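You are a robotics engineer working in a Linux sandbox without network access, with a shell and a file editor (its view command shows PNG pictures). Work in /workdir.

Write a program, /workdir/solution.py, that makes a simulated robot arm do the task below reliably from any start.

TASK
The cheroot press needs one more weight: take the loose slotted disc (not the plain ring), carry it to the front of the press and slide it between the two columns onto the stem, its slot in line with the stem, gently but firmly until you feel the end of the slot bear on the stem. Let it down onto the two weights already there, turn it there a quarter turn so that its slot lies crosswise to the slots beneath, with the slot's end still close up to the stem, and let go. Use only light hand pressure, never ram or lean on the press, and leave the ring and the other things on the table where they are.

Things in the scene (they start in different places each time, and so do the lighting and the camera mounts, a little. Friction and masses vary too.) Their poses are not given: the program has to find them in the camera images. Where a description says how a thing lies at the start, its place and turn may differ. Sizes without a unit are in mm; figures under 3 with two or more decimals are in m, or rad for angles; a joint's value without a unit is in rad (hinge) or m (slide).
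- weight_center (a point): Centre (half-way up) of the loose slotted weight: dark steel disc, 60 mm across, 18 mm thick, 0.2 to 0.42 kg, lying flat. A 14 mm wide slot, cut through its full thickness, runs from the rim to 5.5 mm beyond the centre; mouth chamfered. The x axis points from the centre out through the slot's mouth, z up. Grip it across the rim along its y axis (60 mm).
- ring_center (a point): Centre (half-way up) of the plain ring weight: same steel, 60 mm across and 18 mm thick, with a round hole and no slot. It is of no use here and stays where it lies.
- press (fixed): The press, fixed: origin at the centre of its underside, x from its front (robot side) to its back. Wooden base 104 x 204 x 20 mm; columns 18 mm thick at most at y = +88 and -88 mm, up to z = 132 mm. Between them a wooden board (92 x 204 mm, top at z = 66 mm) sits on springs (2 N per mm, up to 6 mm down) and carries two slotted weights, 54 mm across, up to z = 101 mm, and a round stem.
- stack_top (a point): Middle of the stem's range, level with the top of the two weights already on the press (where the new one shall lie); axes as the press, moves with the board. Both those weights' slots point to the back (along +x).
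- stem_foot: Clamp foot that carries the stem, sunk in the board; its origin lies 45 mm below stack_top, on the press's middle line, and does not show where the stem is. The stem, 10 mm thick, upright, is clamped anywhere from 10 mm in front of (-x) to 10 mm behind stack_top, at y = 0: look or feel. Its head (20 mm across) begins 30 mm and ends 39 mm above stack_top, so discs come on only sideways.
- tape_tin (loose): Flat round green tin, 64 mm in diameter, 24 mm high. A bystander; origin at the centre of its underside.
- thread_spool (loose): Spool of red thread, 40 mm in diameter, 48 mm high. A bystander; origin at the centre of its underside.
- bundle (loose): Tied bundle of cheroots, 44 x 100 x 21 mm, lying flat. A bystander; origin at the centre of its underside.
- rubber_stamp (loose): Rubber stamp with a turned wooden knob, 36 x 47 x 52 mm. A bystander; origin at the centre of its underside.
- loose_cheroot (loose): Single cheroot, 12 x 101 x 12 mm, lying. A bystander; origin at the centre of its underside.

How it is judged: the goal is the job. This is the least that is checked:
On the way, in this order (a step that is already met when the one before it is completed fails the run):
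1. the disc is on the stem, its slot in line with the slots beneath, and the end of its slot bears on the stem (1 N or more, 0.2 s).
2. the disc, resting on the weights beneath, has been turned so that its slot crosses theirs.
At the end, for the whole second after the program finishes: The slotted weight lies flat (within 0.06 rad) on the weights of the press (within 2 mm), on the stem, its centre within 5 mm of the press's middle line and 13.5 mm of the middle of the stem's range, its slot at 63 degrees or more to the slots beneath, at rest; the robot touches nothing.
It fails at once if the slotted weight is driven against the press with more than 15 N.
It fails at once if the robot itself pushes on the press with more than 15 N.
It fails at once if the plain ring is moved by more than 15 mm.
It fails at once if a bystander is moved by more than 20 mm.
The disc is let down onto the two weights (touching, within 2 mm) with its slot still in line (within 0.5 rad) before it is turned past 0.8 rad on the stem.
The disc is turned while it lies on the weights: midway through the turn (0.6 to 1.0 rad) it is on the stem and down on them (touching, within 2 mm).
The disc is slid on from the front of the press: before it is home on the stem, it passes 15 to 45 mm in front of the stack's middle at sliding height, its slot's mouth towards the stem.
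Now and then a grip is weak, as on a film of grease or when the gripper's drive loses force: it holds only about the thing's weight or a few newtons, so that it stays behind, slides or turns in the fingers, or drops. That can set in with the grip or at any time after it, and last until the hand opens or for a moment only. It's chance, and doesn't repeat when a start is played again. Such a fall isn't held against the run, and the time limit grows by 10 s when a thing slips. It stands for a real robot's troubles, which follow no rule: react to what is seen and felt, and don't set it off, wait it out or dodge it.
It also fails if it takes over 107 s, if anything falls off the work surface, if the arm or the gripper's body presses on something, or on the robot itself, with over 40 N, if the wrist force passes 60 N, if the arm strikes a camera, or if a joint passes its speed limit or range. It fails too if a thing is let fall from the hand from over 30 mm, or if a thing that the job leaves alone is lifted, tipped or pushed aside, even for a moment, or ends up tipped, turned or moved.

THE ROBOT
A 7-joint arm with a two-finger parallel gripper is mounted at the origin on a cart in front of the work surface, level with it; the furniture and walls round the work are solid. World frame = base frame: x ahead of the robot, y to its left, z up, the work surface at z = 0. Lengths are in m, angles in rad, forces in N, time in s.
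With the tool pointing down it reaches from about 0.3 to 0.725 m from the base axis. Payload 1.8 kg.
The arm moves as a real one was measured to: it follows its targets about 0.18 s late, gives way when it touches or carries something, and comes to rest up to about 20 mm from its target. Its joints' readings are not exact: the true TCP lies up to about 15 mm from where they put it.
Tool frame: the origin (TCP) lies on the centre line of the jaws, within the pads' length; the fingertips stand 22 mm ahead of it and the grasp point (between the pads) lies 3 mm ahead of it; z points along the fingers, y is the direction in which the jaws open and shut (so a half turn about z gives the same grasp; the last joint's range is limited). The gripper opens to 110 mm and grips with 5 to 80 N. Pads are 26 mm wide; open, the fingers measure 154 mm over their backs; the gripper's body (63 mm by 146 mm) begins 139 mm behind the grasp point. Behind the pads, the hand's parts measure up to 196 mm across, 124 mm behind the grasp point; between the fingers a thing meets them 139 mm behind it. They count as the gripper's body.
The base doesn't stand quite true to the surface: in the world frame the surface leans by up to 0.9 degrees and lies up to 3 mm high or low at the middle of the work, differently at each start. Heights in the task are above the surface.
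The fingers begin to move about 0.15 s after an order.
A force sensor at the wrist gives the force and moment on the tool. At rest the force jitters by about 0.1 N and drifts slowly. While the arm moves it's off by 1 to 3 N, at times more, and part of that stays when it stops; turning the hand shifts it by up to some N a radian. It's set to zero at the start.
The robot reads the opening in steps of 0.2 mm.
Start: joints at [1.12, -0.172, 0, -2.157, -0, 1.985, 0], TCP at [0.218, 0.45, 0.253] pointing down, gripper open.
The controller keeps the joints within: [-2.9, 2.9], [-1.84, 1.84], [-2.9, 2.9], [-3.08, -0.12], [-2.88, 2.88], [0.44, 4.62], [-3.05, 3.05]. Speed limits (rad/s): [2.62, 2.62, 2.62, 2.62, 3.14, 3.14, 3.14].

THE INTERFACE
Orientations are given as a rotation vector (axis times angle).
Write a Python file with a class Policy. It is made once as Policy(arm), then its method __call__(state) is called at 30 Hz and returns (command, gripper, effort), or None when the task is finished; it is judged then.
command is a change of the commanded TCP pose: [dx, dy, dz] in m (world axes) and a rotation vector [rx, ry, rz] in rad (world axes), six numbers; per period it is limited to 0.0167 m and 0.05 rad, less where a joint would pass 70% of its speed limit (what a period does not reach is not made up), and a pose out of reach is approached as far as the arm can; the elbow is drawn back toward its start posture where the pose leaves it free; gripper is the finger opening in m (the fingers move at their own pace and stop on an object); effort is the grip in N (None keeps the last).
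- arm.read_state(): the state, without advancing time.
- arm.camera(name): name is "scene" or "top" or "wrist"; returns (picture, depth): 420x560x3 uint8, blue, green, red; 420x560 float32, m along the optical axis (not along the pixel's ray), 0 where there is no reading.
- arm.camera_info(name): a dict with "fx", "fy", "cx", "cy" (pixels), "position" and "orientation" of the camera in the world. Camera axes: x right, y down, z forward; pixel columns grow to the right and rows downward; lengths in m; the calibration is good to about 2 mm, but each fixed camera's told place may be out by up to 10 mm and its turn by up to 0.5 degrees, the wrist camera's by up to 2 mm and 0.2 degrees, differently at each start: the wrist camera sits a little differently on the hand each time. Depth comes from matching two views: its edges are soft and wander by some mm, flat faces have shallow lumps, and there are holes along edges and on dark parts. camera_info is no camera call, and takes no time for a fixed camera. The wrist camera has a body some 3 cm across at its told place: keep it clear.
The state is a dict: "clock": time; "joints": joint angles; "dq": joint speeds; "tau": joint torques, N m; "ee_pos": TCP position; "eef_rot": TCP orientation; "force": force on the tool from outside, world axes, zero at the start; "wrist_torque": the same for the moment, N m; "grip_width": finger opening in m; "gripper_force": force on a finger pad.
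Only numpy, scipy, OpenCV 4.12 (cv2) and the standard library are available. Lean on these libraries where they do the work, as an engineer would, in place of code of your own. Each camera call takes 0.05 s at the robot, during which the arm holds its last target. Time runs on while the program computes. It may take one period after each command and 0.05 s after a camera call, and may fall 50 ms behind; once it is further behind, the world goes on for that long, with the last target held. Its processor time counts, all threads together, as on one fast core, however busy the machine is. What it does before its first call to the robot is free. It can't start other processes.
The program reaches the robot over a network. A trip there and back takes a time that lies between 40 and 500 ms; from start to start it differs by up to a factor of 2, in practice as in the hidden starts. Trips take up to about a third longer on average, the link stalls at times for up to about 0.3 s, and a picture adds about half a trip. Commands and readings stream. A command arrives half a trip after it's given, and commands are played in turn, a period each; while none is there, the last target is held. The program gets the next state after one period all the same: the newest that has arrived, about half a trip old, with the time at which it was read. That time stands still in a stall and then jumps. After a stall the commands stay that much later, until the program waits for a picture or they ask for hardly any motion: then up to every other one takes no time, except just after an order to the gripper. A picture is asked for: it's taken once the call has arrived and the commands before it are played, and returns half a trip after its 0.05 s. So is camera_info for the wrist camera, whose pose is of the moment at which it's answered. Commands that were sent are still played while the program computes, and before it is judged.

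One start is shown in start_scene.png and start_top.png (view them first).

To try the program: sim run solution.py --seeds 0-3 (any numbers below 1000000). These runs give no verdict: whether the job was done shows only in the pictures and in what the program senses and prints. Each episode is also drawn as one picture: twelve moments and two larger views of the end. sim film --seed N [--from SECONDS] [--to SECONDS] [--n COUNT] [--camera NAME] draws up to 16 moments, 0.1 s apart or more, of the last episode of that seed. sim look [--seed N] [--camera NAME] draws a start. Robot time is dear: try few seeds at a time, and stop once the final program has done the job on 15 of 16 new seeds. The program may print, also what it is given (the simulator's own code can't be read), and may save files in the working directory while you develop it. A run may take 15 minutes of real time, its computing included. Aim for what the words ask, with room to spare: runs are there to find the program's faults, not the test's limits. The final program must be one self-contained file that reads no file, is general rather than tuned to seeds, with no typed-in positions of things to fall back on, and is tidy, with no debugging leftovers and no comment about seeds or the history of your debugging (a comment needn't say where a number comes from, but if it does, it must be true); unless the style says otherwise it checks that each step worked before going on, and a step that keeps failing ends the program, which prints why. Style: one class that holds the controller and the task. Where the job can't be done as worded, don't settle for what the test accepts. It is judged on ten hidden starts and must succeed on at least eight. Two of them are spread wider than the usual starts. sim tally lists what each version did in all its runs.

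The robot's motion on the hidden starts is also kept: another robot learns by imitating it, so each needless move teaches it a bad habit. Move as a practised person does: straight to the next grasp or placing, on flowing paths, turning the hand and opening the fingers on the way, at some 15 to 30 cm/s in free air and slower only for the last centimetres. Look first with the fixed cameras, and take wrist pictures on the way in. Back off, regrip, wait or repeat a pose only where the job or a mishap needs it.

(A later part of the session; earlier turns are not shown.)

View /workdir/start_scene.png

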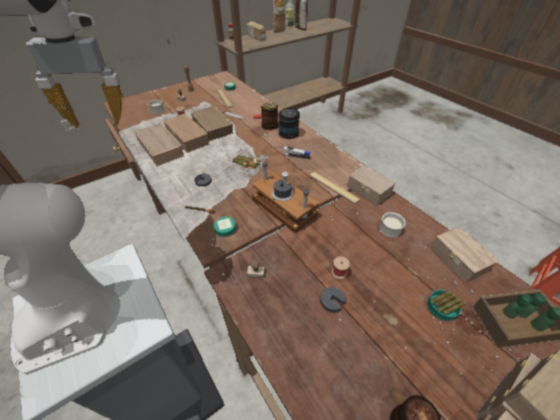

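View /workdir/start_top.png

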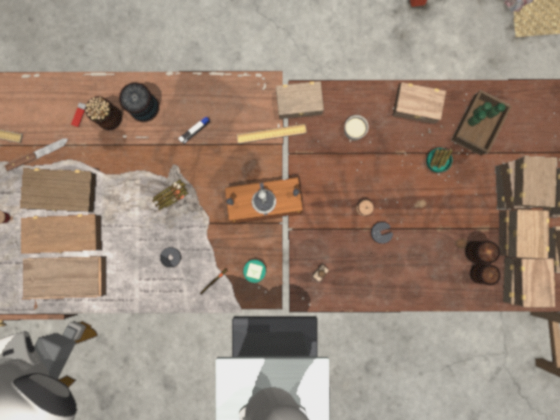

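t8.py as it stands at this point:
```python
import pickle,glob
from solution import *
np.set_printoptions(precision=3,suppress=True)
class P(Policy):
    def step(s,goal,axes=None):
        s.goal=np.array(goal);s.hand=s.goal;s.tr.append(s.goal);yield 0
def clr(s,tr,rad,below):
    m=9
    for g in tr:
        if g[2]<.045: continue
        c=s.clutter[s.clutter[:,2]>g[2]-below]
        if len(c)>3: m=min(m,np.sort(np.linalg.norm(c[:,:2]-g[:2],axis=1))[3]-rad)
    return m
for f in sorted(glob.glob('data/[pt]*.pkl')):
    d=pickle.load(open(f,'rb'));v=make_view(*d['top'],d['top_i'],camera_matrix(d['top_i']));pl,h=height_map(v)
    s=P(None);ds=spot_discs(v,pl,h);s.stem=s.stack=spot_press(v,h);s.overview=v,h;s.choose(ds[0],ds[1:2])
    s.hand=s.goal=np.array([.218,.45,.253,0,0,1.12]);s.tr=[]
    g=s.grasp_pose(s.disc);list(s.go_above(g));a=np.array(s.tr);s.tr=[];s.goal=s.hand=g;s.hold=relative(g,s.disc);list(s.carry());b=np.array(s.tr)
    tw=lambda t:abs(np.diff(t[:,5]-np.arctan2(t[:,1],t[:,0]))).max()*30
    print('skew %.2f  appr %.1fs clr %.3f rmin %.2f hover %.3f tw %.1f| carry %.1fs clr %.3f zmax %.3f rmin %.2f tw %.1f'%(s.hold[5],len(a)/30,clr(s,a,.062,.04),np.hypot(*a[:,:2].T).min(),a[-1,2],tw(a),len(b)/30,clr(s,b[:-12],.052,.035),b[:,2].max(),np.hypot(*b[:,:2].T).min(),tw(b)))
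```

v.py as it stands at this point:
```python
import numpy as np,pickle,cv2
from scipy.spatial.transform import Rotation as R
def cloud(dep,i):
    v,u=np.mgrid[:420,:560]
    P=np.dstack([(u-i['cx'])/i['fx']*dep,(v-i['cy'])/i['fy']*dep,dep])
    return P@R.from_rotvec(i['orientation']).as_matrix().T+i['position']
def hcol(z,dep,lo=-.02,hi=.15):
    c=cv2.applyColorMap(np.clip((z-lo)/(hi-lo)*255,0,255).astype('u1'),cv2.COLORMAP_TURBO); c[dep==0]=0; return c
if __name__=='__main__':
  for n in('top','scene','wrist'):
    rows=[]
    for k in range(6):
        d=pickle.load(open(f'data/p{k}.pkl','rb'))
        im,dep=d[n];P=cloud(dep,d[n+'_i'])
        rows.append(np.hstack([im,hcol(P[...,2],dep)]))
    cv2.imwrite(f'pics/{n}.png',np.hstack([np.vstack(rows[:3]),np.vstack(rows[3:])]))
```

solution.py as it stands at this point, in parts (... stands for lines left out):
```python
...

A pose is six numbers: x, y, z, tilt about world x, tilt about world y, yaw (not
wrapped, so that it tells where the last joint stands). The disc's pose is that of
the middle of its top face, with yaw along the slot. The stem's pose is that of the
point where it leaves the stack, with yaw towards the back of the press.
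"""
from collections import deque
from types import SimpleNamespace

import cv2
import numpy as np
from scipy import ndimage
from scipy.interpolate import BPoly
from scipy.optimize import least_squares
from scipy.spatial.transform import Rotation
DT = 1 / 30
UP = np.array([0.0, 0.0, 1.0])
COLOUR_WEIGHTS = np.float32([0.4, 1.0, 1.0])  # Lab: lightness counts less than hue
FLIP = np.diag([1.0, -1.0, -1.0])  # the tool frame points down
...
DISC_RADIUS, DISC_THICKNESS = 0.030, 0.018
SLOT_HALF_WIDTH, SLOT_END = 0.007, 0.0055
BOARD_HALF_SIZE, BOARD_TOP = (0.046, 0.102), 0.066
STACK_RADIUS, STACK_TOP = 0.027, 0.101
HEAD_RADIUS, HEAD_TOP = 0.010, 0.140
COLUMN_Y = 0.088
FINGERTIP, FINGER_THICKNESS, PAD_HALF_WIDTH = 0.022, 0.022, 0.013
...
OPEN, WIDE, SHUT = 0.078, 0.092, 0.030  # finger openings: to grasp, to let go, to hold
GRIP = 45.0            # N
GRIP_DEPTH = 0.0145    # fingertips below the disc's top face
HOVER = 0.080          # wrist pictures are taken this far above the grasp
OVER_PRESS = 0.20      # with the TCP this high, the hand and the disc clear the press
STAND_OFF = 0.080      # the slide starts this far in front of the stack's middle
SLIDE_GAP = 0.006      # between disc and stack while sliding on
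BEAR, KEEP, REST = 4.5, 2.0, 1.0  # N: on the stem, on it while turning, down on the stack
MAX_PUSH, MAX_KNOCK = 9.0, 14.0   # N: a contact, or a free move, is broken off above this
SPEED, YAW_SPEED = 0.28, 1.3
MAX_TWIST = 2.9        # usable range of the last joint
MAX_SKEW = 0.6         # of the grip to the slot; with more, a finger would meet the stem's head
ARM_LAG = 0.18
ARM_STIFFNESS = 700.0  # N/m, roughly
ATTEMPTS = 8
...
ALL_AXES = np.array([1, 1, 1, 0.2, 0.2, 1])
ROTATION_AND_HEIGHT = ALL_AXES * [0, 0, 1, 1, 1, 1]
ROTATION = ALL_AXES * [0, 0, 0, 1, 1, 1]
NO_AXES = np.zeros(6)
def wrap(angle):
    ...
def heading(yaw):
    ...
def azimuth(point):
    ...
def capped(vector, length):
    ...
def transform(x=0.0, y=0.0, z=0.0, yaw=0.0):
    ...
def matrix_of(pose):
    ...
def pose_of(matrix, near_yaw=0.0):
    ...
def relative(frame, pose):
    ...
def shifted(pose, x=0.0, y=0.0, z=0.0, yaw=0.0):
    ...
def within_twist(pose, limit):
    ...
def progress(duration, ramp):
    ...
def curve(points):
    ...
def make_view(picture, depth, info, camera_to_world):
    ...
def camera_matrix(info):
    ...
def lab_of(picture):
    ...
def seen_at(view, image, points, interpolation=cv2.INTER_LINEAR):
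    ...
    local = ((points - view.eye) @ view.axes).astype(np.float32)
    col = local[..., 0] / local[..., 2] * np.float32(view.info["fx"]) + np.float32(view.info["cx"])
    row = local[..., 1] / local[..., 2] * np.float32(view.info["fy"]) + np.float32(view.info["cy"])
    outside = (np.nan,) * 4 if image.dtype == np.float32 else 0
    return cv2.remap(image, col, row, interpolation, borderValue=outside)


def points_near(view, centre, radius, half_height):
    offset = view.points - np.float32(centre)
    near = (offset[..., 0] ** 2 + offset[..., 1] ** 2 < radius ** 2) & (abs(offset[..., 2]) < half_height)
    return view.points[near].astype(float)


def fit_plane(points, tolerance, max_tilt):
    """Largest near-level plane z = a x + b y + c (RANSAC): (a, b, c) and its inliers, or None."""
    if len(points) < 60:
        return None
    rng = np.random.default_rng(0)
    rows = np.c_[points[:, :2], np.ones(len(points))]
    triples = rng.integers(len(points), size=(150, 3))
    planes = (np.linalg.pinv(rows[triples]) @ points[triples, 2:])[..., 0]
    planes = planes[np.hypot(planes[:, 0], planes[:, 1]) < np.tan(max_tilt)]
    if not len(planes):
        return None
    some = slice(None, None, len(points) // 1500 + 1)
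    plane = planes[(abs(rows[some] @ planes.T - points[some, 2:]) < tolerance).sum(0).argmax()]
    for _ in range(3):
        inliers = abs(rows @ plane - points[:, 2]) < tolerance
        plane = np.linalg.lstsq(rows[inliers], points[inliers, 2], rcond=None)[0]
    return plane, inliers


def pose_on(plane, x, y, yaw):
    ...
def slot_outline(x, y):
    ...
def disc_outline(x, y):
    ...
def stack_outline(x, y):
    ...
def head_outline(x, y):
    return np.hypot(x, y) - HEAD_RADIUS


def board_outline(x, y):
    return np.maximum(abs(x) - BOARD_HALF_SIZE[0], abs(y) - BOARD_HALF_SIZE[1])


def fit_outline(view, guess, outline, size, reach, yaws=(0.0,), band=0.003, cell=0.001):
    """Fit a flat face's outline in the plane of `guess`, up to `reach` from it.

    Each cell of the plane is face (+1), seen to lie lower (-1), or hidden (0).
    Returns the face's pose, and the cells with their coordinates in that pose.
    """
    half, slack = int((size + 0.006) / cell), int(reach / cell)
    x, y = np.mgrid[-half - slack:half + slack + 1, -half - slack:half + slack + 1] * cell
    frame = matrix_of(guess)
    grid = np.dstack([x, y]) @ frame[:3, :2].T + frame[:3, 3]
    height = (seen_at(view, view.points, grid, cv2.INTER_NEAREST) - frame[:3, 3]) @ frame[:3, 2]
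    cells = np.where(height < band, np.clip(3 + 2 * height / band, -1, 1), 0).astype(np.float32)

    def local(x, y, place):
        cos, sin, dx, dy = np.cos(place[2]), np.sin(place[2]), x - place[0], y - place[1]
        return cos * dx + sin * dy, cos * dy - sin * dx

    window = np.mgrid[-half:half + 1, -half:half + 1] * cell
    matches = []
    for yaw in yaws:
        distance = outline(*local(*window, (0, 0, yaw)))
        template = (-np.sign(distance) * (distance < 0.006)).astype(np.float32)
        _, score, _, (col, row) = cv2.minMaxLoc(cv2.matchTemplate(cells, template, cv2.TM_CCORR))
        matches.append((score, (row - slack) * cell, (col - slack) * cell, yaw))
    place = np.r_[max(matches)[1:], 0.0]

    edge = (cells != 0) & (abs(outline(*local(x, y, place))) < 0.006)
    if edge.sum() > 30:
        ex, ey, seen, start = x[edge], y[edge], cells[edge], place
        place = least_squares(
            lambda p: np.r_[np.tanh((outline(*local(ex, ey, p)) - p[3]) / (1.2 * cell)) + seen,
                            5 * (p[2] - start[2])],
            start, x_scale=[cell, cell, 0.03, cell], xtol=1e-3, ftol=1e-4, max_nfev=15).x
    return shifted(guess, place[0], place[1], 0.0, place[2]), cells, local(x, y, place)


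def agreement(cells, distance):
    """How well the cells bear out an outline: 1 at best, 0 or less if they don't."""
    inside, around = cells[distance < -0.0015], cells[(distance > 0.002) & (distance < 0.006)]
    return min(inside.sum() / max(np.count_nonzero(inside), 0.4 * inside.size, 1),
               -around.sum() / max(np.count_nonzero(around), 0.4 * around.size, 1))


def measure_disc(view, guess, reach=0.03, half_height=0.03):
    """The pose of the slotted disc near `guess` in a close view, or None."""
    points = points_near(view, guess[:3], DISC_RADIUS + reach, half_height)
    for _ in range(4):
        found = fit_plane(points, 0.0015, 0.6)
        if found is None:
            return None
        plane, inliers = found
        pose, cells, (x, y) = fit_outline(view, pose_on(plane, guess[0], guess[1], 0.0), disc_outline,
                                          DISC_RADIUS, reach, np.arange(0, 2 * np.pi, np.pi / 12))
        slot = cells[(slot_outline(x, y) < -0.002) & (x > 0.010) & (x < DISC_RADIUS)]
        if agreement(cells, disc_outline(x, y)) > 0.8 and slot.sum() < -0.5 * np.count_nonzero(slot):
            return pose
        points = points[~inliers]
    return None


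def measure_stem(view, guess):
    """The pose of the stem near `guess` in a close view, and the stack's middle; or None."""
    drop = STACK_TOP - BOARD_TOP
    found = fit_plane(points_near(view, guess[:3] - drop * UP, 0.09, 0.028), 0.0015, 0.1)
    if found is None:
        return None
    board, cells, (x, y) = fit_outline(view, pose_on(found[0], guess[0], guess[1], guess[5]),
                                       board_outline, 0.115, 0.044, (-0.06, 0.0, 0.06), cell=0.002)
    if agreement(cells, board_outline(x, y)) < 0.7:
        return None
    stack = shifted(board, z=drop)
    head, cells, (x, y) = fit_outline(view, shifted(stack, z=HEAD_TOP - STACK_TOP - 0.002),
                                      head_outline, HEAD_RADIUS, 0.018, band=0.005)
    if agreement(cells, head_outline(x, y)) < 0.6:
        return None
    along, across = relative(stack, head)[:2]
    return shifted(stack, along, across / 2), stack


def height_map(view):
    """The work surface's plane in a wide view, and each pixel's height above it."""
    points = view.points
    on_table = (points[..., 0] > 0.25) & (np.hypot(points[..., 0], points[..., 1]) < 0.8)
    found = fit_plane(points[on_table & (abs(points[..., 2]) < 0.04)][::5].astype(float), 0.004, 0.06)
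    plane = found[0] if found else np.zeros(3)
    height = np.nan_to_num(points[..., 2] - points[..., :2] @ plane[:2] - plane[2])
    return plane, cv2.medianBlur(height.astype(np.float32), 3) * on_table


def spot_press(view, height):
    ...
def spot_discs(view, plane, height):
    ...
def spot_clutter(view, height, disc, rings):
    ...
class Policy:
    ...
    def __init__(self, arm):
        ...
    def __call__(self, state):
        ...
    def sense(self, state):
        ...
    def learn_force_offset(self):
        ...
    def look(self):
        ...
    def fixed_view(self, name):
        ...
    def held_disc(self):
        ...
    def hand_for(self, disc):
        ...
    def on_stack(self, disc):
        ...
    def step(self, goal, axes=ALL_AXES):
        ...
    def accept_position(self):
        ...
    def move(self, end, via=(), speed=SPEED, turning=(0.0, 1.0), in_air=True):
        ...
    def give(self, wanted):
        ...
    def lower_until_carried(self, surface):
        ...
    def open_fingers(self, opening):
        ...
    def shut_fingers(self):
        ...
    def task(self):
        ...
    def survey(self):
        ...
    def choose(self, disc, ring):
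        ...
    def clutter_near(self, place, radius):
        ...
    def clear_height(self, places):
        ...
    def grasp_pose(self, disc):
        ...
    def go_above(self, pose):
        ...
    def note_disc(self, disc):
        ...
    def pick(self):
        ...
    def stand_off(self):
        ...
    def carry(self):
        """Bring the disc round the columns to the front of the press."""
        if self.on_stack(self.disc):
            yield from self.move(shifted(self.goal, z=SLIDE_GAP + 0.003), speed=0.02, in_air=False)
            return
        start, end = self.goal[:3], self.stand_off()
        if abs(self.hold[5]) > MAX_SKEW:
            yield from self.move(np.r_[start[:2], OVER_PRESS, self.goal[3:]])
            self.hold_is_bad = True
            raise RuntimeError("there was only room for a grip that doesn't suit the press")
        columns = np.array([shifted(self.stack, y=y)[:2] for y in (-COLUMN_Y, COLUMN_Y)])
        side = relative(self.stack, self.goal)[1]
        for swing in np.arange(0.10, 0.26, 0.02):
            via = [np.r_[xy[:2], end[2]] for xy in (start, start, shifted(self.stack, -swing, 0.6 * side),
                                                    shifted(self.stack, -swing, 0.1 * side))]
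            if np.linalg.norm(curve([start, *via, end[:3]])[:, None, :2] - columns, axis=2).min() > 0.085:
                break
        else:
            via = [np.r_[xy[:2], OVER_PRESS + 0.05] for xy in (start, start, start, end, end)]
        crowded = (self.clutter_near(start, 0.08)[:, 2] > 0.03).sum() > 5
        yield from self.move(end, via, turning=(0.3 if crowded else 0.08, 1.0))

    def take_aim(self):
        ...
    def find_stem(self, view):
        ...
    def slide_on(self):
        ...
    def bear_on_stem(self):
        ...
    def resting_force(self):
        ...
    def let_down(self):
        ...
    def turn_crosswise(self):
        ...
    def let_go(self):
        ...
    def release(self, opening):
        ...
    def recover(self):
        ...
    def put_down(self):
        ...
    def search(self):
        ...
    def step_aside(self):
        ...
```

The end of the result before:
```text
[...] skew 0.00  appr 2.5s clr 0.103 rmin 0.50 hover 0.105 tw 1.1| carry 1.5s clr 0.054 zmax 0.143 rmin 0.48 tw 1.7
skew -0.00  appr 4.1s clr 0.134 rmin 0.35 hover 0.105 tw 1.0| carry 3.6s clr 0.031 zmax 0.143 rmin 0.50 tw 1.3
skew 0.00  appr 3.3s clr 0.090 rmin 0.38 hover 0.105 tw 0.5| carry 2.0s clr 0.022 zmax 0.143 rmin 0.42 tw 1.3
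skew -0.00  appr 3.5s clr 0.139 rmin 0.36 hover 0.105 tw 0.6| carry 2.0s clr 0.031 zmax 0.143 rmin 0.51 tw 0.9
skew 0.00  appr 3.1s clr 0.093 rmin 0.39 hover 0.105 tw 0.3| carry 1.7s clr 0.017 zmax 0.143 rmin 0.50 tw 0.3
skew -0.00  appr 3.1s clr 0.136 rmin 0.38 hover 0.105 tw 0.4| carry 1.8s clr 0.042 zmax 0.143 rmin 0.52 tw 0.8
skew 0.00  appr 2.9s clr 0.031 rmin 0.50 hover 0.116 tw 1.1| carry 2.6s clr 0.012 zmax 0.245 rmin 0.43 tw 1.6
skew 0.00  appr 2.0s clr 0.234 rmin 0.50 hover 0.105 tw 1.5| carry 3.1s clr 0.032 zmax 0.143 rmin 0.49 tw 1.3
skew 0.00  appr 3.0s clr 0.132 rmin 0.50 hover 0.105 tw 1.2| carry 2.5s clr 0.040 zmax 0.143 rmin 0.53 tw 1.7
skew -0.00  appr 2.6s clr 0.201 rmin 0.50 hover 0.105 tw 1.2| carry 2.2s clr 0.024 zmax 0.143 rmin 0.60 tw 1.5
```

```bash
cd /workdir; python3 - <<'E'
s=open('solution.py').read()
def rep(a,b):
    global s
    assert s.count(a)==1,a
    s=s.replace(a,b)
rep("axis=2).min() > 0.085:","axis=2).min() > berth:")
rep('''        for swing in np.arange(0.10''','''        berth = np.clip(np.linalg.norm(columns - start[:2], axis=1).min() - 0.005, 0.085, 0.105)
        for swing in np.arange(0.10''')
open('solution.py','w').write(s)
import glob,os
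f=sorted(glob.glob('data/t*.pkl'));o=sorted(f,key=os.path.getmtime)
for i in(12,18,20,23,10):print(i,100+o.index(f[i-6]))
print([round(os.path.getmtime(x)%1000,1) for x in o])
E
python3 t8.py | cut -d'|' -f2 | paste - - -
```

```text
12 114
18 116
20 101
23 112
10 113
[728.8, 729.0, 729.7, 730.3, 733.3, 733.8, 735.5, 735.6, 738.9, 739.2, 741.0, 741.0, 744.0, 744.3, 746.0, 746.8, 748.8, 749.2]
 carry 2.1s clr 0.047 zmax 0.143 rmin 0.49 tw 0.4	 carry 1.7s clr 0.032 zmax 0.143 rmin 0.54 tw 0.7	 carry 3.4s clr 0.029 zmax 0.143 rmin 0.52 tw 1.3
 carry 2.3s clr 0.012 zmax 0.143 rmin 0.42 tw 1.7	 carry 2.8s clr 0.031 zmax 0.143 rmin 0.44 tw 1.3	 carry 2.5s clr 0.036 zmax 0.143 rmin 0.46 tw 1.2
 carry 2.9s clr 0.043 zmax 0.143 rmin 0.43 tw 1.2	 carry 2.3s clr 0.044 zmax 0.143 rmin 0.49 tw 1.3	 carry 2.2s clr 0.046 zmax 0.143 rmin 0.52 tw 0.6
 carry 2.5s clr 0.037 zmax 0.143 rmin 0.46 tw 1.3	 carry 3.1s clr 0.034 zmax 0.143 rmin 0.44 tw 1.3	 carry 2.1s clr 0.045 zmax 0.143 rmin 0.51 tw 1.4
 carry 2.3s clr 0.027 zmax 0.143 rmin 0.48 tw 1.7	 carry 2.1s clr 0.054 zmax 0.143 rmin 0.47 tw 0.7	 carry 1.5s clr 0.054 zmax 0.143 rmin 0.48 tw 1.7
 carry 3.6s clr 0.036 zmax 0.143 rmin 0.48 tw 1.3	 carry 2.0s clr 0.022 zmax 0.143 rmin 0.41 tw 1.3	 carry 2.0s clr 0.038 zmax 0.143 rmin 0.50 tw 0.9
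 carry 1.7s clr 0.017 zmax 0.143 rmin 0.49 tw 0.3	 carry 1.8s clr 0.048 zmax 0.143 rmin 0.51 tw 0.8	 carry 2.6s clr 0.012 zmax 0.245 rmin 0.43 tw 1.6
 carry 3.1s clr 0.032 zmax 0.143 rmin 0.49 tw 1.3	 carry 2.5s clr 0.049 zmax 0.143 rmin 0.52 tw 1.7	 carry 2.2s clr 0.024 zmax 0.143 rmin 0.58 tw 1.5
```

```bash
cd /workdir; python3 dev.py; sim run dev_run.py --seeds 101 ; sim run dev_run.py --seeds 112-116
```

```text
seed 101: ran (43.63 s, 1.0 s of it while the program computed)
  peaks (forces smoothed over 0.04 s; joint_speed as a share of its limit): {'wrist_N': 5.54, 'joint_speed': 0.29}
  printed:
    mishap at 3.3 s: the slotted disc is not where it was expected
    mishap at 6.9 s: the slotted disc is not where it was expected
    mishap at 10.7 s: the slotted disc is not where it was expected
    mishap at 14.2 s: the slotted disc is not where it was expected
    mishap at 17.7 s: the slotted disc is not where it was expected
    mishap at 21.3 s: the slotted disc is not where it was expected
    pick 27.8 hold [-4. -0. -8. 15.  7. -2.] w 0.0561 F [-0.5 -0.4  0. ] tr 8
    aim 30.9 hold [-9. -1. -9. 44. 14. 48.] stem [-3.8 -0.1] F [ 0.1 -1.5 -3.6]
    slide_on 33.7 [-4.1 -1.4 23.5 -1.5 -8.1 -0.8] Fmax 3.9
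    bear_on_stem 34.9 [ 2.5 -1.9 22.7  2.5 18.6 -4.2] Fmax 4.7
    let_down 36.7 [ 1.8 -1.7 15.2  8.5 12.5 -5.3] Fmax 5.2
    turn_crosswise 39.9 [   2.9   -2.9   15.1   -5.5   -5.6 1578.3] Fmax 4.6
    END 42.1 [   1.4    0.9   18.1   -2.9    3.  1543.6]
    done: the disc lies crosswise on the stack
    log 9220
seed 101 drawn, picture: /workdir/pics/film_44_101.png
1 run
seed 112: ran (27.52 s, 0.28 s of it while the program computed)
  peaks (forces smoothed over 0.04 s; joint_speed as a share of its limit): {'wrist_N': 5.08, 'joint_speed': 0.35}
  printed:
    pick 8.7 hold [ 0.  0. -8.  8. -2. 13.] w 0.0561 F [-0.2 -0.5  0.1] tr 10
    aim 12.6 hold [  3.  -1. -10.   1. -10.  17.] stem [-8.4 -0. ] F [ 0.7  0.2 -3.2]
    slide_on 16.0 [-15.3   0.1  24.1  -9.1  -3.8   0.1] Fmax 3.3
    bear_on_stem 17.9 [ 3.4  0.8 22.6 -5.4 22.   0.5] Fmax 4.2
    let_down 20.2 [ 2.4  1.  13.7 -0.5 12.6  0.7] Fmax 5.0
    turn_crosswise 23.6 [   3.1    2.    14.1   10.1    0.3 1586.9] Fmax 3.4
    END 26.0 [   2.     0.8   17.9   -2.2    0.3 1611.1]
    done: the disc lies crosswise on the stack
    log 7220
seed 113: ran (23.49 s, 0.38 s of it while the program computed)
  peaks (forces smoothed over 0.04 s; joint_speed as a share of its limit): {'wrist_N': 5.17, 'joint_speed': 0.47}
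  printed:
    pick 6.8 hold [ 1.  0. -8.  6. -8.  5.] w 0.0562 F [1.  0.4 0.9] tr 9
    aim 9.8 hold [  1.  -1.  -9.   4. -14.  27.] stem [-0.8 -0. ] F [ 0.2 -1.5 -2.9]
    slide_on 13.0 [-7.5 -2.4 23.5  4.6  0.2  2.9] Fmax 3.4
    bear_on_stem 14.7 [ 2.2 -2.8 23.1  4.  22.2 -0.3] Fmax 4.4
    let_down 16.3 [ 1.7 -3.6 15.8  3.1 15.6 -0.9] Fmax 4.8
    turn_crosswise 19.8 [   0.9   -0.3   15.4   -7.7   -6.6 1571.2] Fmax 3.1
    END 22.0 [   1.7    1.4   18.    -3.1    1.1 1573.1]
    done: the disc lies crosswise on the stack
    log 8680
seed 114: ran (21.82 s, 0.23 s of it while the program computed)
  peaks (forces smoothed over 0.04 s; joint_speed as a share of its limit): {'wrist_N': 5.05, 'joint_speed': 0.55}
  printed:
    pick 7.2 hold [ 1. -0. -8.  3. -2. -1.] w 0.0564 F [-0.9  0.2 -0. ] tr 8
    aim 10.3 hold [ 1.  0. -9. -7. 52. 42.] stem [2.3 0. ] F [ 0.1 -1.3 -3.5]
    slide_on 12.8 [ -3.1  -1.4  23.   -4.1 -14.1  11.4] Fmax 3.8
    bear_on_stem 14.0 [ 0.9 -1.8 22.3  5.7 12.7  8.2] Fmax 4.6
    let_down 15.8 [ 0.4 -1.2 15.3 11.6  9.  -2.1] Fmax 5.2
    turn_crosswise 18.3 [   1.7   -3.7   14.6    6.7   -5.3 1500.9] Fmax 4.7
    END 20.3 [   1.1   -0.1   18.2   -2.2    1.2 1521.9]
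    done: the disc lies crosswise on the stack
    log 6860
seed 115: ran (31.35 s, 0.61 s of it while the program computed)
  peaks (forces smoothed over 0.04 s; joint_speed as a share of its limit): {'wrist_N': 4.34, 'joint_speed': 0.32}
  printed:
    pick 8.2 hold [ -1.   0.  -9.  -3.  12. -12.] w 0.0564 F [-0.  -0.1  0.4] tr 10
    mishap at 8.6 s: the grip has gone weak
    mishap at 9.1 s: the disc slipped out of the fingers
    found 10.9 [ 0.441  -0.3546  0.0258 -0.029  -0.0034  0.6284] True
    pick 14.1 hold [ 0. -0. -8. -8. -6. -5.] w 0.0554 F [-0.1 -0.2  0.3] tr 10
    aim 16.9 hold [  2.   0.  -9. -10. -10.  17.] stem [-9.9  0.1] F [-0.1  1.7 -1.9]
    slide_on 20.0 [-8.4  1.1 23.6  2.3 -4.2  0.8] Fmax 2.6
    bear_on_stem 21.9 [ 3.9  1.3 22.9 -0.3 18.9  0.2] Fmax 4.0
    let_down 24.1 [ 3.1  1.3 15.6 -5.8 11.3  1.4] Fmax 4.5
    turn_crosswise 27.5 [   2.2    6.2   15.9    0.2    0.1 1560.9] Fmax 2.7
    END 29.8 [   1.5    0.9   17.8   -1.4   -0.  1555.1]
    done: the disc lies crosswise on the stack
    log 7620
seed 116: ran (25.72 s, 0.32 s of it while the program computed)
  peaks (forces smoothed over 0.04 s; joint_speed as a share of its limit): {'wrist_N': 4.92, 'joint_speed': 0.29}
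  printed:
    pick 7.9 hold [ -3.  -0.  -5. -16.   6.  -5.] w 0.0566 F [-1.   0.2  0.7] tr 11
    aim 10.6 hold [ -5.   1.  -6. -13.   3.  -1.] stem [0.1 0.1] F [-0.4  0.6 -2.5]
    slide_on 13.8 [-11.4   0.2  23.8   2.   -3.5   0.3] Fmax 3.1
    bear_on_stem 15.9 [ 3.5  0.3 23.   0.5 18.4  0.3] Fmax 4.0
    let_down 18.2 [ 2.8  0.8 15.4 -2.9 11.3  1.1] Fmax 4.6
    turn_crosswise 21.7 [   0.6    4.    15.7    0.7   -1.  1571.2] Fmax 4.6
    END 24.2 [   1.3    0.7   18.1   -0.3    2.6 1570.8]
    done: the disc lies crosswise on the stack
    log 6920
seed 112 drawn, picture: /workdir/pics/film_49_112.png
seed 113 drawn, picture: /workdir/pics/film_49_113.png
seed 114 drawn, picture: /workdir/pics/film_49_114.png
seed 115 drawn, picture: /workdir/pics/film_49_115.png
seed 116 drawn, picture: /workdir/pics/film_49_116.png
5 run
```

```bash
cd /workdir; cat > t6.py <<'E'
import pickle
from solution import *
import solution
from v import hcol
np.set_printoptions(precision=4,suppress=True)
log,views,marks=pickle.load(open('data/r9220.pkl','rb'))
oa=solution.agreement
def ag(c,d):
    r=oa(c,d);print('  ',r);ims.append(cv2.resize(((c+1)*127).astype('u1'),(300,300),interpolation=0));return r
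solution.agreement=ag;rows=[]
for ph,t,v,hand,disc,stack,hold in views[:7:2]:
    ims=[cv2.resize(x[130:290,220:380],(300,300)) for x in(v.picture,hcol(np.nan_to_num(v.points[...,2]),np.nan_to_num(v.points[...,2]),0,.05))]
    print(disc,measure_disc(v,disc,reach=.04));ims+=[ims[0]*0]*4
    rows.append(np.hstack([x if x.ndim==3 else cv2.cvtColor(x,8) for x in ims[:6]]))
cv2.imwrite('pics/b.png',np.vstack(rows))
E
python3 t6.py
```

View /workdir/pics/b.png

```text
   -1.0
   0.3797800863477117
   -0.9560203150699013
   0.5251928360286692
[0.542  0.38   0.018  0.     0.     6.1785] None
   -1.0
   0.4316872456034676
   0.0
   0.7499528214738176
[0.542  0.38   0.018  0.     0.     6.1785] None
   -1.0
   0.39821009386900086
   -0.967740203697644
   0.7395370662266119
[0.542  0.38   0.018  0.     0.     6.1785] None
   -1.0
   0.2896540241856729
   -0.9569891708762132
   0.8017190871255923
[0.542  0.38   0.018  0.     0.     6.1785] [ 0.5563  0.3822  0.0234 -0.0344 -0.0558 -0.1286]
```

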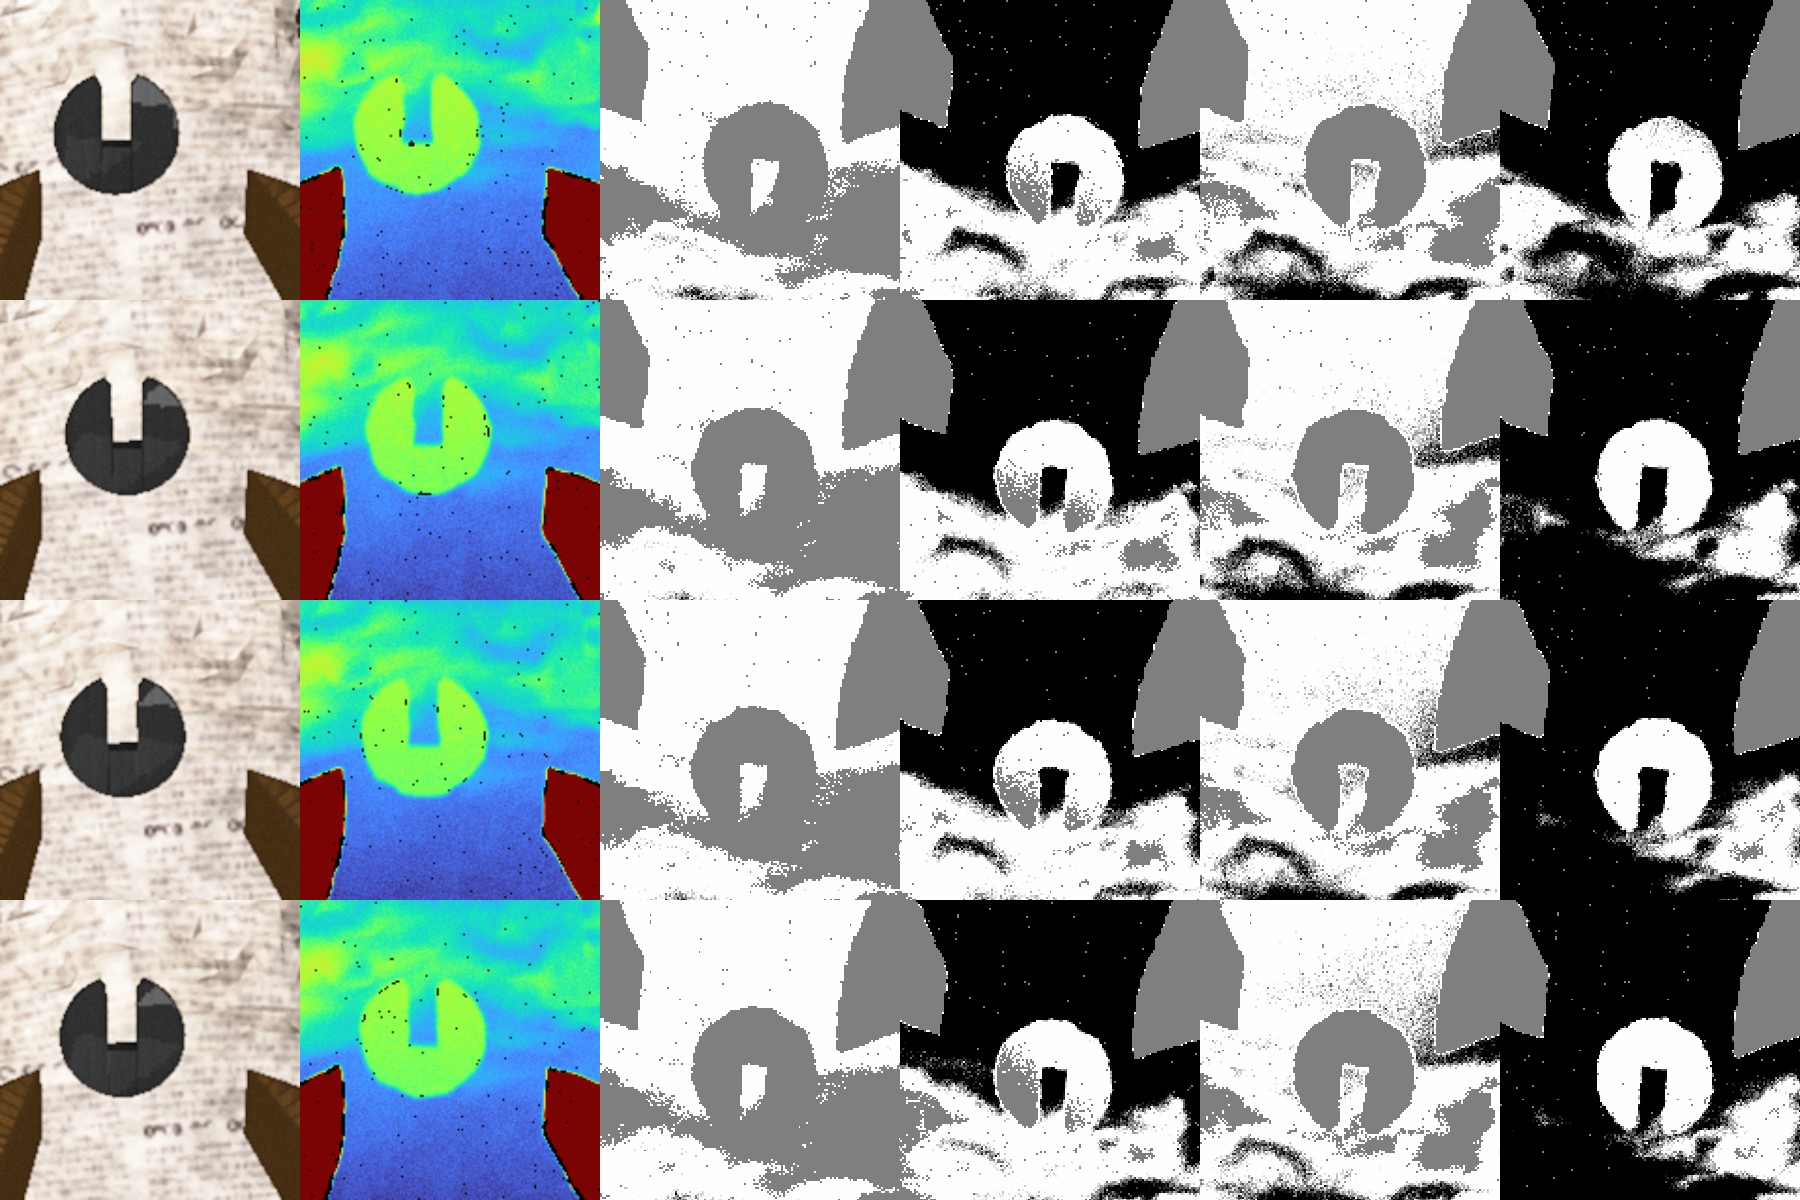

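```bash
cd /workdir; cat > t9.py <<'E'
import pickle,glob
from solution import *
np.set_printoptions(precision=0,suppress=True,linewidth=200)
for f in sorted(glob.glob('data/r*.pkl')):
    log,views,marks=pickle.load(open(f,'rb'))
    for ph,t,v,hand,disc,stack,hold in (views[0],views[-2],views[-1]):
        g=disc if ph in('pick','search','let_go') else pose_of(matrix_of(hand)@matrix_of(hold))
        d=measure_disc(v,g,.04)
        if d is None: print(f,'none');continue
        P=(v.points-d[:3])@matrix_of(d)[:3,:3];sd=disc_outline(P[...,0],P[...,1]);lab=lab_of(v.picture);b=v.picture.astype(float)
        warm=100*(b[...,2]-b[...,0])/(b[...,2]+b[...,0]+20)
        m=(sd<-.002)&(abs(P[...,2])<.003);o=(sd>.004)&(sd<.04)&(P[...,2]<0)
        pc=lambda x:np.percentile(x,[2,50,98])
        print(f[6:10],ph[:4],'L',pc(lab[m][:,0]),'warm',pc(warm[m]),'a',pc(lab[m][:,1]),*(('| around L',pc(lab[o][:,0]),'warm',pc(warm[o])) if ph=='pick' and d[1]>0 else ()))
E
python3 t9.py
```

```text
6180 pick L [ 49. 109. 118.] warm [-2. -0.  2.] a [0. 3. 5.] | around L [135. 191. 221.] warm [5. 6. 8.]
6180 take L [ 53.  65. 111.] warm [-3.  0.  2.] a [0. 2. 4.]
6180 let_ L [64. 71. 86.] warm [-3.  0.  2.] a [0. 2. 4.]
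6220 pick L [120. 136. 142.] warm [-1.  0.  2.] a [2. 4. 6.]
6220 take L [ 70.  82. 142.] warm [-2.  0.  3.] a [1. 3. 5.]
6220 let_ L [ 59. 118. 126.] warm [-1.  0.  2.] a [1. 3. 5.]
6440 pick L [ 96. 166. 177.] warm [0. 1. 4.] a [-1.  1.  3.]
6440 take L [61. 72. 80.] warm [1. 4. 7.] a [-1.  1.  4.]
6440 let_ L [120. 161. 171.] warm [2. 3. 6.] a [0. 2. 4.]
6600 pick L [ 82. 161. 204.] warm [-2. -1.  2.] a [1. 3. 4.]
6600 take L [52. 72. 81.] warm [-2.  1.  4.] a [-1.  2.  4.]
6600 let_ L [ 52.  60. 124.] warm [0. 4. 9.] a [0. 3. 5.]
6760 pick L [ 71. 155. 175.] warm [1. 3. 4.] a [0. 2. 4.]
6760 take L [ 53.  64. 139.] warm [0. 3. 5.] a [-1.  1.  3.]
6760 let_ L [ 75. 138. 163.] warm [1. 3. 4.] a [-1.  1.  3.]
6860 pick L [118. 157. 168.] warm [-1.  0.  1.] a [0. 2. 3.] | around L [ 65. 218. 244.] warm [ 2.  5. 31.]
6860 take L [ 82.  91. 181.] warm [-2.  1.  2.] a [-1.  1.  3.]
6860 let_ L [ 69. 133. 184.] warm [-1.  0.  2.] a [0. 1. 3.]
6920 pick L [105. 114. 205.] warm [0. 2. 4.] a [-1.  0.  2.]
6920 take L [79. 91. 98.] warm [0. 2. 4.] a [-2.  0.  2.]
6920 let_ L [ 89. 177. 187.] warm [1. 2. 3.] a [-1.  0.  2.]
6960 pick L [29. 48. 60.] warm [-3.  0.  4.] a [-2.  1.  3.] | around L [ 32. 209. 242.] warm [ 3.  6. 32.]
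6960 take L [35. 43. 68.] warm [-3.  0.  4.] a [-1.  1.  3.]
6960 let_ L [ 33.  42. 109.] warm [-3.  0.  4.] a [-1.  1.  3.]
7000 pick L [ 77. 151. 162.] warm [1. 3. 4.] a [-2. -1.  1.]
7000 pick L [ 73. 166. 174.] warm [2. 3. 4.] a [-3. -1.  1.]
7000 let_ L [ 73. 163. 175.] warm [1. 3. 4.] a [-3. -1.  1.]
7220 pick L [ 79.  93. 155.] warm [1. 2. 4.] a [-1.  0.  2.]
7220 take L [ 69.  79. 134.] warm [0. 2. 5.] a [-2.  1.  2.]
7220 let_ L [103. 126. 135.] warm [1. 2. 4.] a [-1.  0.  2.]
7360 pick L [ 59.  94. 118.] warm [2. 4. 9.] a [-1.  1.  3.] | around L [145. 199. 230.] warm [ 8. 11. 13.]
7360 carr L [63. 71. 78.] warm [2. 5. 8.] a [-1.  1.  4.]
7360 let_ L [ 75. 147. 154.] warm [2. 4. 7.] a [0. 2. 4.]
7419 pick L [ 87. 120. 169.] warm [0. 2. 4.] a [-2.  0.  2.]
7419 take L [ 69.  80. 146.] warm [0. 2. 5.] a [-2.  0.  2.]
7419 let_ L [74. 82. 88.] warm [3. 6. 9.] a [0. 2. 4.]
7620 pick L [103. 117. 199.] warm [-1.  0.  2.] a [-3. -1.  1.]
7620 take L [ 75.  89. 158.] warm [-2.  1.  2.] a [-3. -1.  1.]
7620 let_ L [ 85.  91. 100.] warm [-2.  1.  2.] a [-3. -1.  1.]
7660 pick L [56. 85. 94.] warm [2. 4. 7.] a [-1.  1.  3.]
7660 take L [ 51.  61. 133.] warm [ 2.  4. 10.] a [-1.  1.  3.]
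7660 let_ L [ 71.  86. 162.] warm [2. 5. 7.] a [-1.  1.  3.]
7700 pick L [ 89.  97. 212.] warm [-2. -1.  1.] a [-2.  0.  3.]
7700 carr L [ 61.  70. 157.] warm [-3. -1.  2.] a [-2.  0.  2.]
7700 let_ L [ 57.  70. 148.] warm [-3. -1.  1.] a [-1.  0.  2.]
7720 pick L [ 77. 104. 114.] warm [-0.  1.  3.] a [0. 2. 4.] | around L [125. 195. 223.] warm [5. 6. 8.]
7720 take L [ 68. 121. 131.] warm [-0.  2.  4.] a [1. 3. 5.]
7720 let_ L [ 79.  91. 151.] warm [ 3.  8. 12.] a [3. 5. 7.]
8400 pick L [48. 57. 64.] warm [-4. -2.  1.] a [-1.  1.  3.] | around L [146. 204. 236.] warm [3. 5. 7.]
8400 take L [65. 75. 83.] warm [-4. -1.  1.] a [-1.  1.  3.]
8400 let_ L [ 70.  79. 158.] warm [-4. -2.  1.] a [-1.  1.  3.]
8680 pick L [57. 71. 81.] warm [-2.  0.  2.] a [0. 2. 4.] | around L [142. 207. 240.] warm [3. 6. 8.]
8680 take L [ 78.  92. 100.] warm [-2.  0.  2.] a [0. 2. 4.]
8680 let_ L [ 83.  92. 100.] warm [-2.  0.  2.] a [0. 2. 4.]
8860 pick L [34. 88. 96.] warm [-4. -2.  1.] a [-1.  1.  3.] | around L [151. 197. 232.] warm [ 5.  8. 10.]
8860 take L [ 52.  61. 133.] warm [-4. -2.  1.] a [-1.  1.  3.]
8860 let_ L [ 85. 125. 133.] warm [-3. -2. -0.] a [-1.  1.  3.]
8880 pick L [65. 72. 79.] warm [-1.  1.  3.] a [-2.  1.  2.]
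8880 take L [43. 50. 57.] warm [-2.  1.  5.] a [-2.  0.  3.]
8880 let_ L [42. 50. 58.] warm [-2.  1.  4.] a [-2.  0.  3.]
data/r9220.pkl none
9220 take L [ 52.  63. 127.] warm [-3.  0.  3.] a [-2.  0.  2.]
9220 let_ L [ 97. 131. 146.] warm [-2. -0.  1.] a [-2.  0.  2.]
9360 pick L [51. 60. 96.] warm [ 4.  7. 10.] a [0. 2. 4.] | around L [130. 192. 225.] warm [ 7.  9. 11.]
9360 take L [ 67.  78. 162.] warm [ 2.  6. 11.] a [1. 3. 5.]
9360 let_ L [ 77.  88. 155.] warm [ 5. 10. 14.] a [3. 5. 7.]
```

```bash
cd /workdir; cp solution.py old.py; python3 - <<'E'
s=open('solution.py').read()
def rep(a,b):
    global s
    assert s.count(a)==1,a
    s=s.replace(a,b)
def between(a,b,new):
    global s
    i=s.index(a);j=s.index(b,i);s=s[:i]+new+s[j:]
between('def points_near','def fit_plane','''def pixels_near(view, centre, radius, half_height):
    offset = view.points - np.float32(centre)
    return (offset[..., 0] ** 2 + offset[..., 1] ** 2 < radius ** 2) & (abs(offset[..., 2]) < half_height)


''')
rep("fit_plane(points_near(view, guess[:3] - drop * UP, 0.09, 0.028), 0.0015, 0.1)","fit_plane(view.points[pixels_near(view, guess[:3] - drop * UP, 0.09, 0.028)], 0.0015, 0.1)")
rep("[::5].astype(float), 0.004","[::5], 0.004")
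rep("band=0.003, cell=0.001):","band=0.003, cell=0.001, not_face=None):")
rep('''    Each cell of the plane is face (+1), seen to lie lower (-1), or hidden (0).
''','''    Each cell of the plane is face (+1), seen to lie lower (-1), or hidden (0); pixels
    marked in `not_face` never count as face.
''')
rep('''-1, 1), 0).astype(np.float32)
''','''-1, 1), 0).astype(np.float32)
    if not_face is not None:
        cells[(seen_at(view, np.uint8(not_face), grid, cv2.INTER_NEAREST) > 0) & (cells > 0)] = 0
''')
between('def measure_disc','def measure_stem','''def disc_fits(view, guess, reach, near, not_face=None):
    """Fit the disc to each large plane among the `near` pixels; yields (agreement, pose)."""
    points = view.points[near]
    for _ in range(3):
        found = fit_plane(points, 0.0015, 0.6)
        if found is None:
            return
        plane, inliers = found
        pose, cells, (x, y) = fit_outline(view, pose_on(plane, guess[0], guess[1], 0.0), disc_outline, DISC_RADIUS,
                                          reach, np.arange(0, 2 * np.pi, np.pi / 12), not_face=not_face)
        slot = cells[(slot_outline(x, y) < -0.002) & (x > 0.010) & (x < DISC_RADIUS)]
        if slot.sum() < -0.5 * np.count_nonzero(slot):
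            yield agreement(cells, disc_outline(x, y)), pose
        points = points[~inliers]


def measure_disc(view, guess, reach=0.03, half_height=0.03):
    """The pose of the slotted disc near `guess` in a close view, or None."""
    near = pixels_near(view, guess[:3], DISC_RADIUS + reach, half_height)
    if not near.any():
        return None
    # Crumpled paper can stand as high as the disc, so a second try leaves out what is bright.
    grey = cv2.cvtColor(view.picture, cv2.COLOR_BGR2GRAY)
    bright = grey > cv2.threshold(grey[near], 0, 255, cv2.THRESH_OTSU)[0]
    best, best_agreement = None, 0.8
    for fit, pose in chain(disc_fits(view, guess, reach, near), disc_fits(view, guess, reach, near & ~bright, bright)):
        if fit > best_agreement:
            best, best_agreement = pose, fit
        if fit > 0.93:
            break
    return best


''')
rep("from types import","from itertools import chain\nfrom types import")
open('solution.py','w').write(s)
E
cat > t9.py <<'E'
import pickle,glob,time,old
from solution import *
import solution
np.set_printoptions(precision=1,suppress=True,linewidth=200)
oa=solution.agreement;A=[]
def ag(c,d): r=oa(c,d);A.append(round(float(r),2));return r
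solution.agreement=ag
for f in sorted(glob.glob('data/r*.pkl')):
    log,views,marks=pickle.load(open(f,'rb'))
    for ph,t,v,hand,disc,stack,hold in views:
        inh=ph not in('pick','search','let_go');g=pose_of(matrix_of(hand)@matrix_of(hold)) if inh else disc
        k=dict(reach=.02,half_height=.02) if inh else dict(reach=.04)
        A.clear();t0=time.time();d=measure_disc(v,g,**k);t0=time.time()-t0;o=old.measure_disc(v,g,**k)
        if d is None or o is None or A[-1]<.95 or len(A)>1 or abs(d-o).max()>1e-3: print(f[6:10],ph,A,'%.2f'%t0,d is not None and relative(g,d)*1e3,o is not None and relative(g,o)*1e3)
E
OMP_NUM_THREADS=1 python3 t9.py
```

```text
6220 take_aim [0.94] 0.04 [ -3.7  -0.7  -2.6   1.  -98.6 -16.1] [ -3.7  -0.7  -2.6   1.  -98.6 -16.1]
6220 take_aim [0.92, -0.09, 0.38, 0.98] 0.17 [-2.8 -0.8  0.8  5.4  5.7 -7.3] [-2.7 -0.8  0.8  4.7  2.4  2.2]
7419 take_aim [0.93] 0.03 [ 2.4  0.1 -2.1 -5.3 -4.9 42.7] [ 2.4  0.1 -2.1 -5.3 -4.9 42.7]
7620 take_aim [0.93] 0.03 [ 2.2  0.3 -1.1 -1.7 -4.1 22.9] [ 2.2  0.3 -1.1 -1.7 -4.1 22.9]
7720 take_aim [0.94] 0.04 [ 2.5 -0.7  0.9 -8.  -2.8 -9.6] [ 2.5 -0.7  0.9 -8.  -2.8 -9.6]
8400 search [-0.18] 0.19 False False
8400 pick [0.85, 0.95] 0.10 [ -3.8   0.1   1.9   0.5  -2.3 -28.2] [ -3.2   0.2   4.6   6.6   7.8 -37.8]
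8400 take_aim [0.94] 0.04 [-2.1  0.1 -1.1 29.3 78.2 12.9] [-2.1  0.1 -1.1 29.3 78.2 12.9]
9220 pick [0.94] 0.14 [ 10.7   9.    6.5   4.  -48.5  34.9] False
9220 pick [] 0.20 False False
9220 pick [0.94] 0.15 [ 13.8   3.5   5.9  -3.4 -50.9  24.4] False
9220 pick [] 0.21 False False
9220 pick [0.94] 0.14 [ 13.7   3.4   5.5  -4.4 -48.6  29. ] False
9220 pick [] 0.21 False False
9220 pick [0.95] 0.15 [ 13.9   3.5   5.6  -6.9 -51.   25.1] [ 14.    3.7   5.4 -28.4 -59.1 -23.7]
9360 pick [0.9, 0.97] 0.13 [-17.3 -10.4  10.1 -20.5  29.7 105.6] [-17.2 -10.6  10.1 -23.6  34.6 119.3]
```

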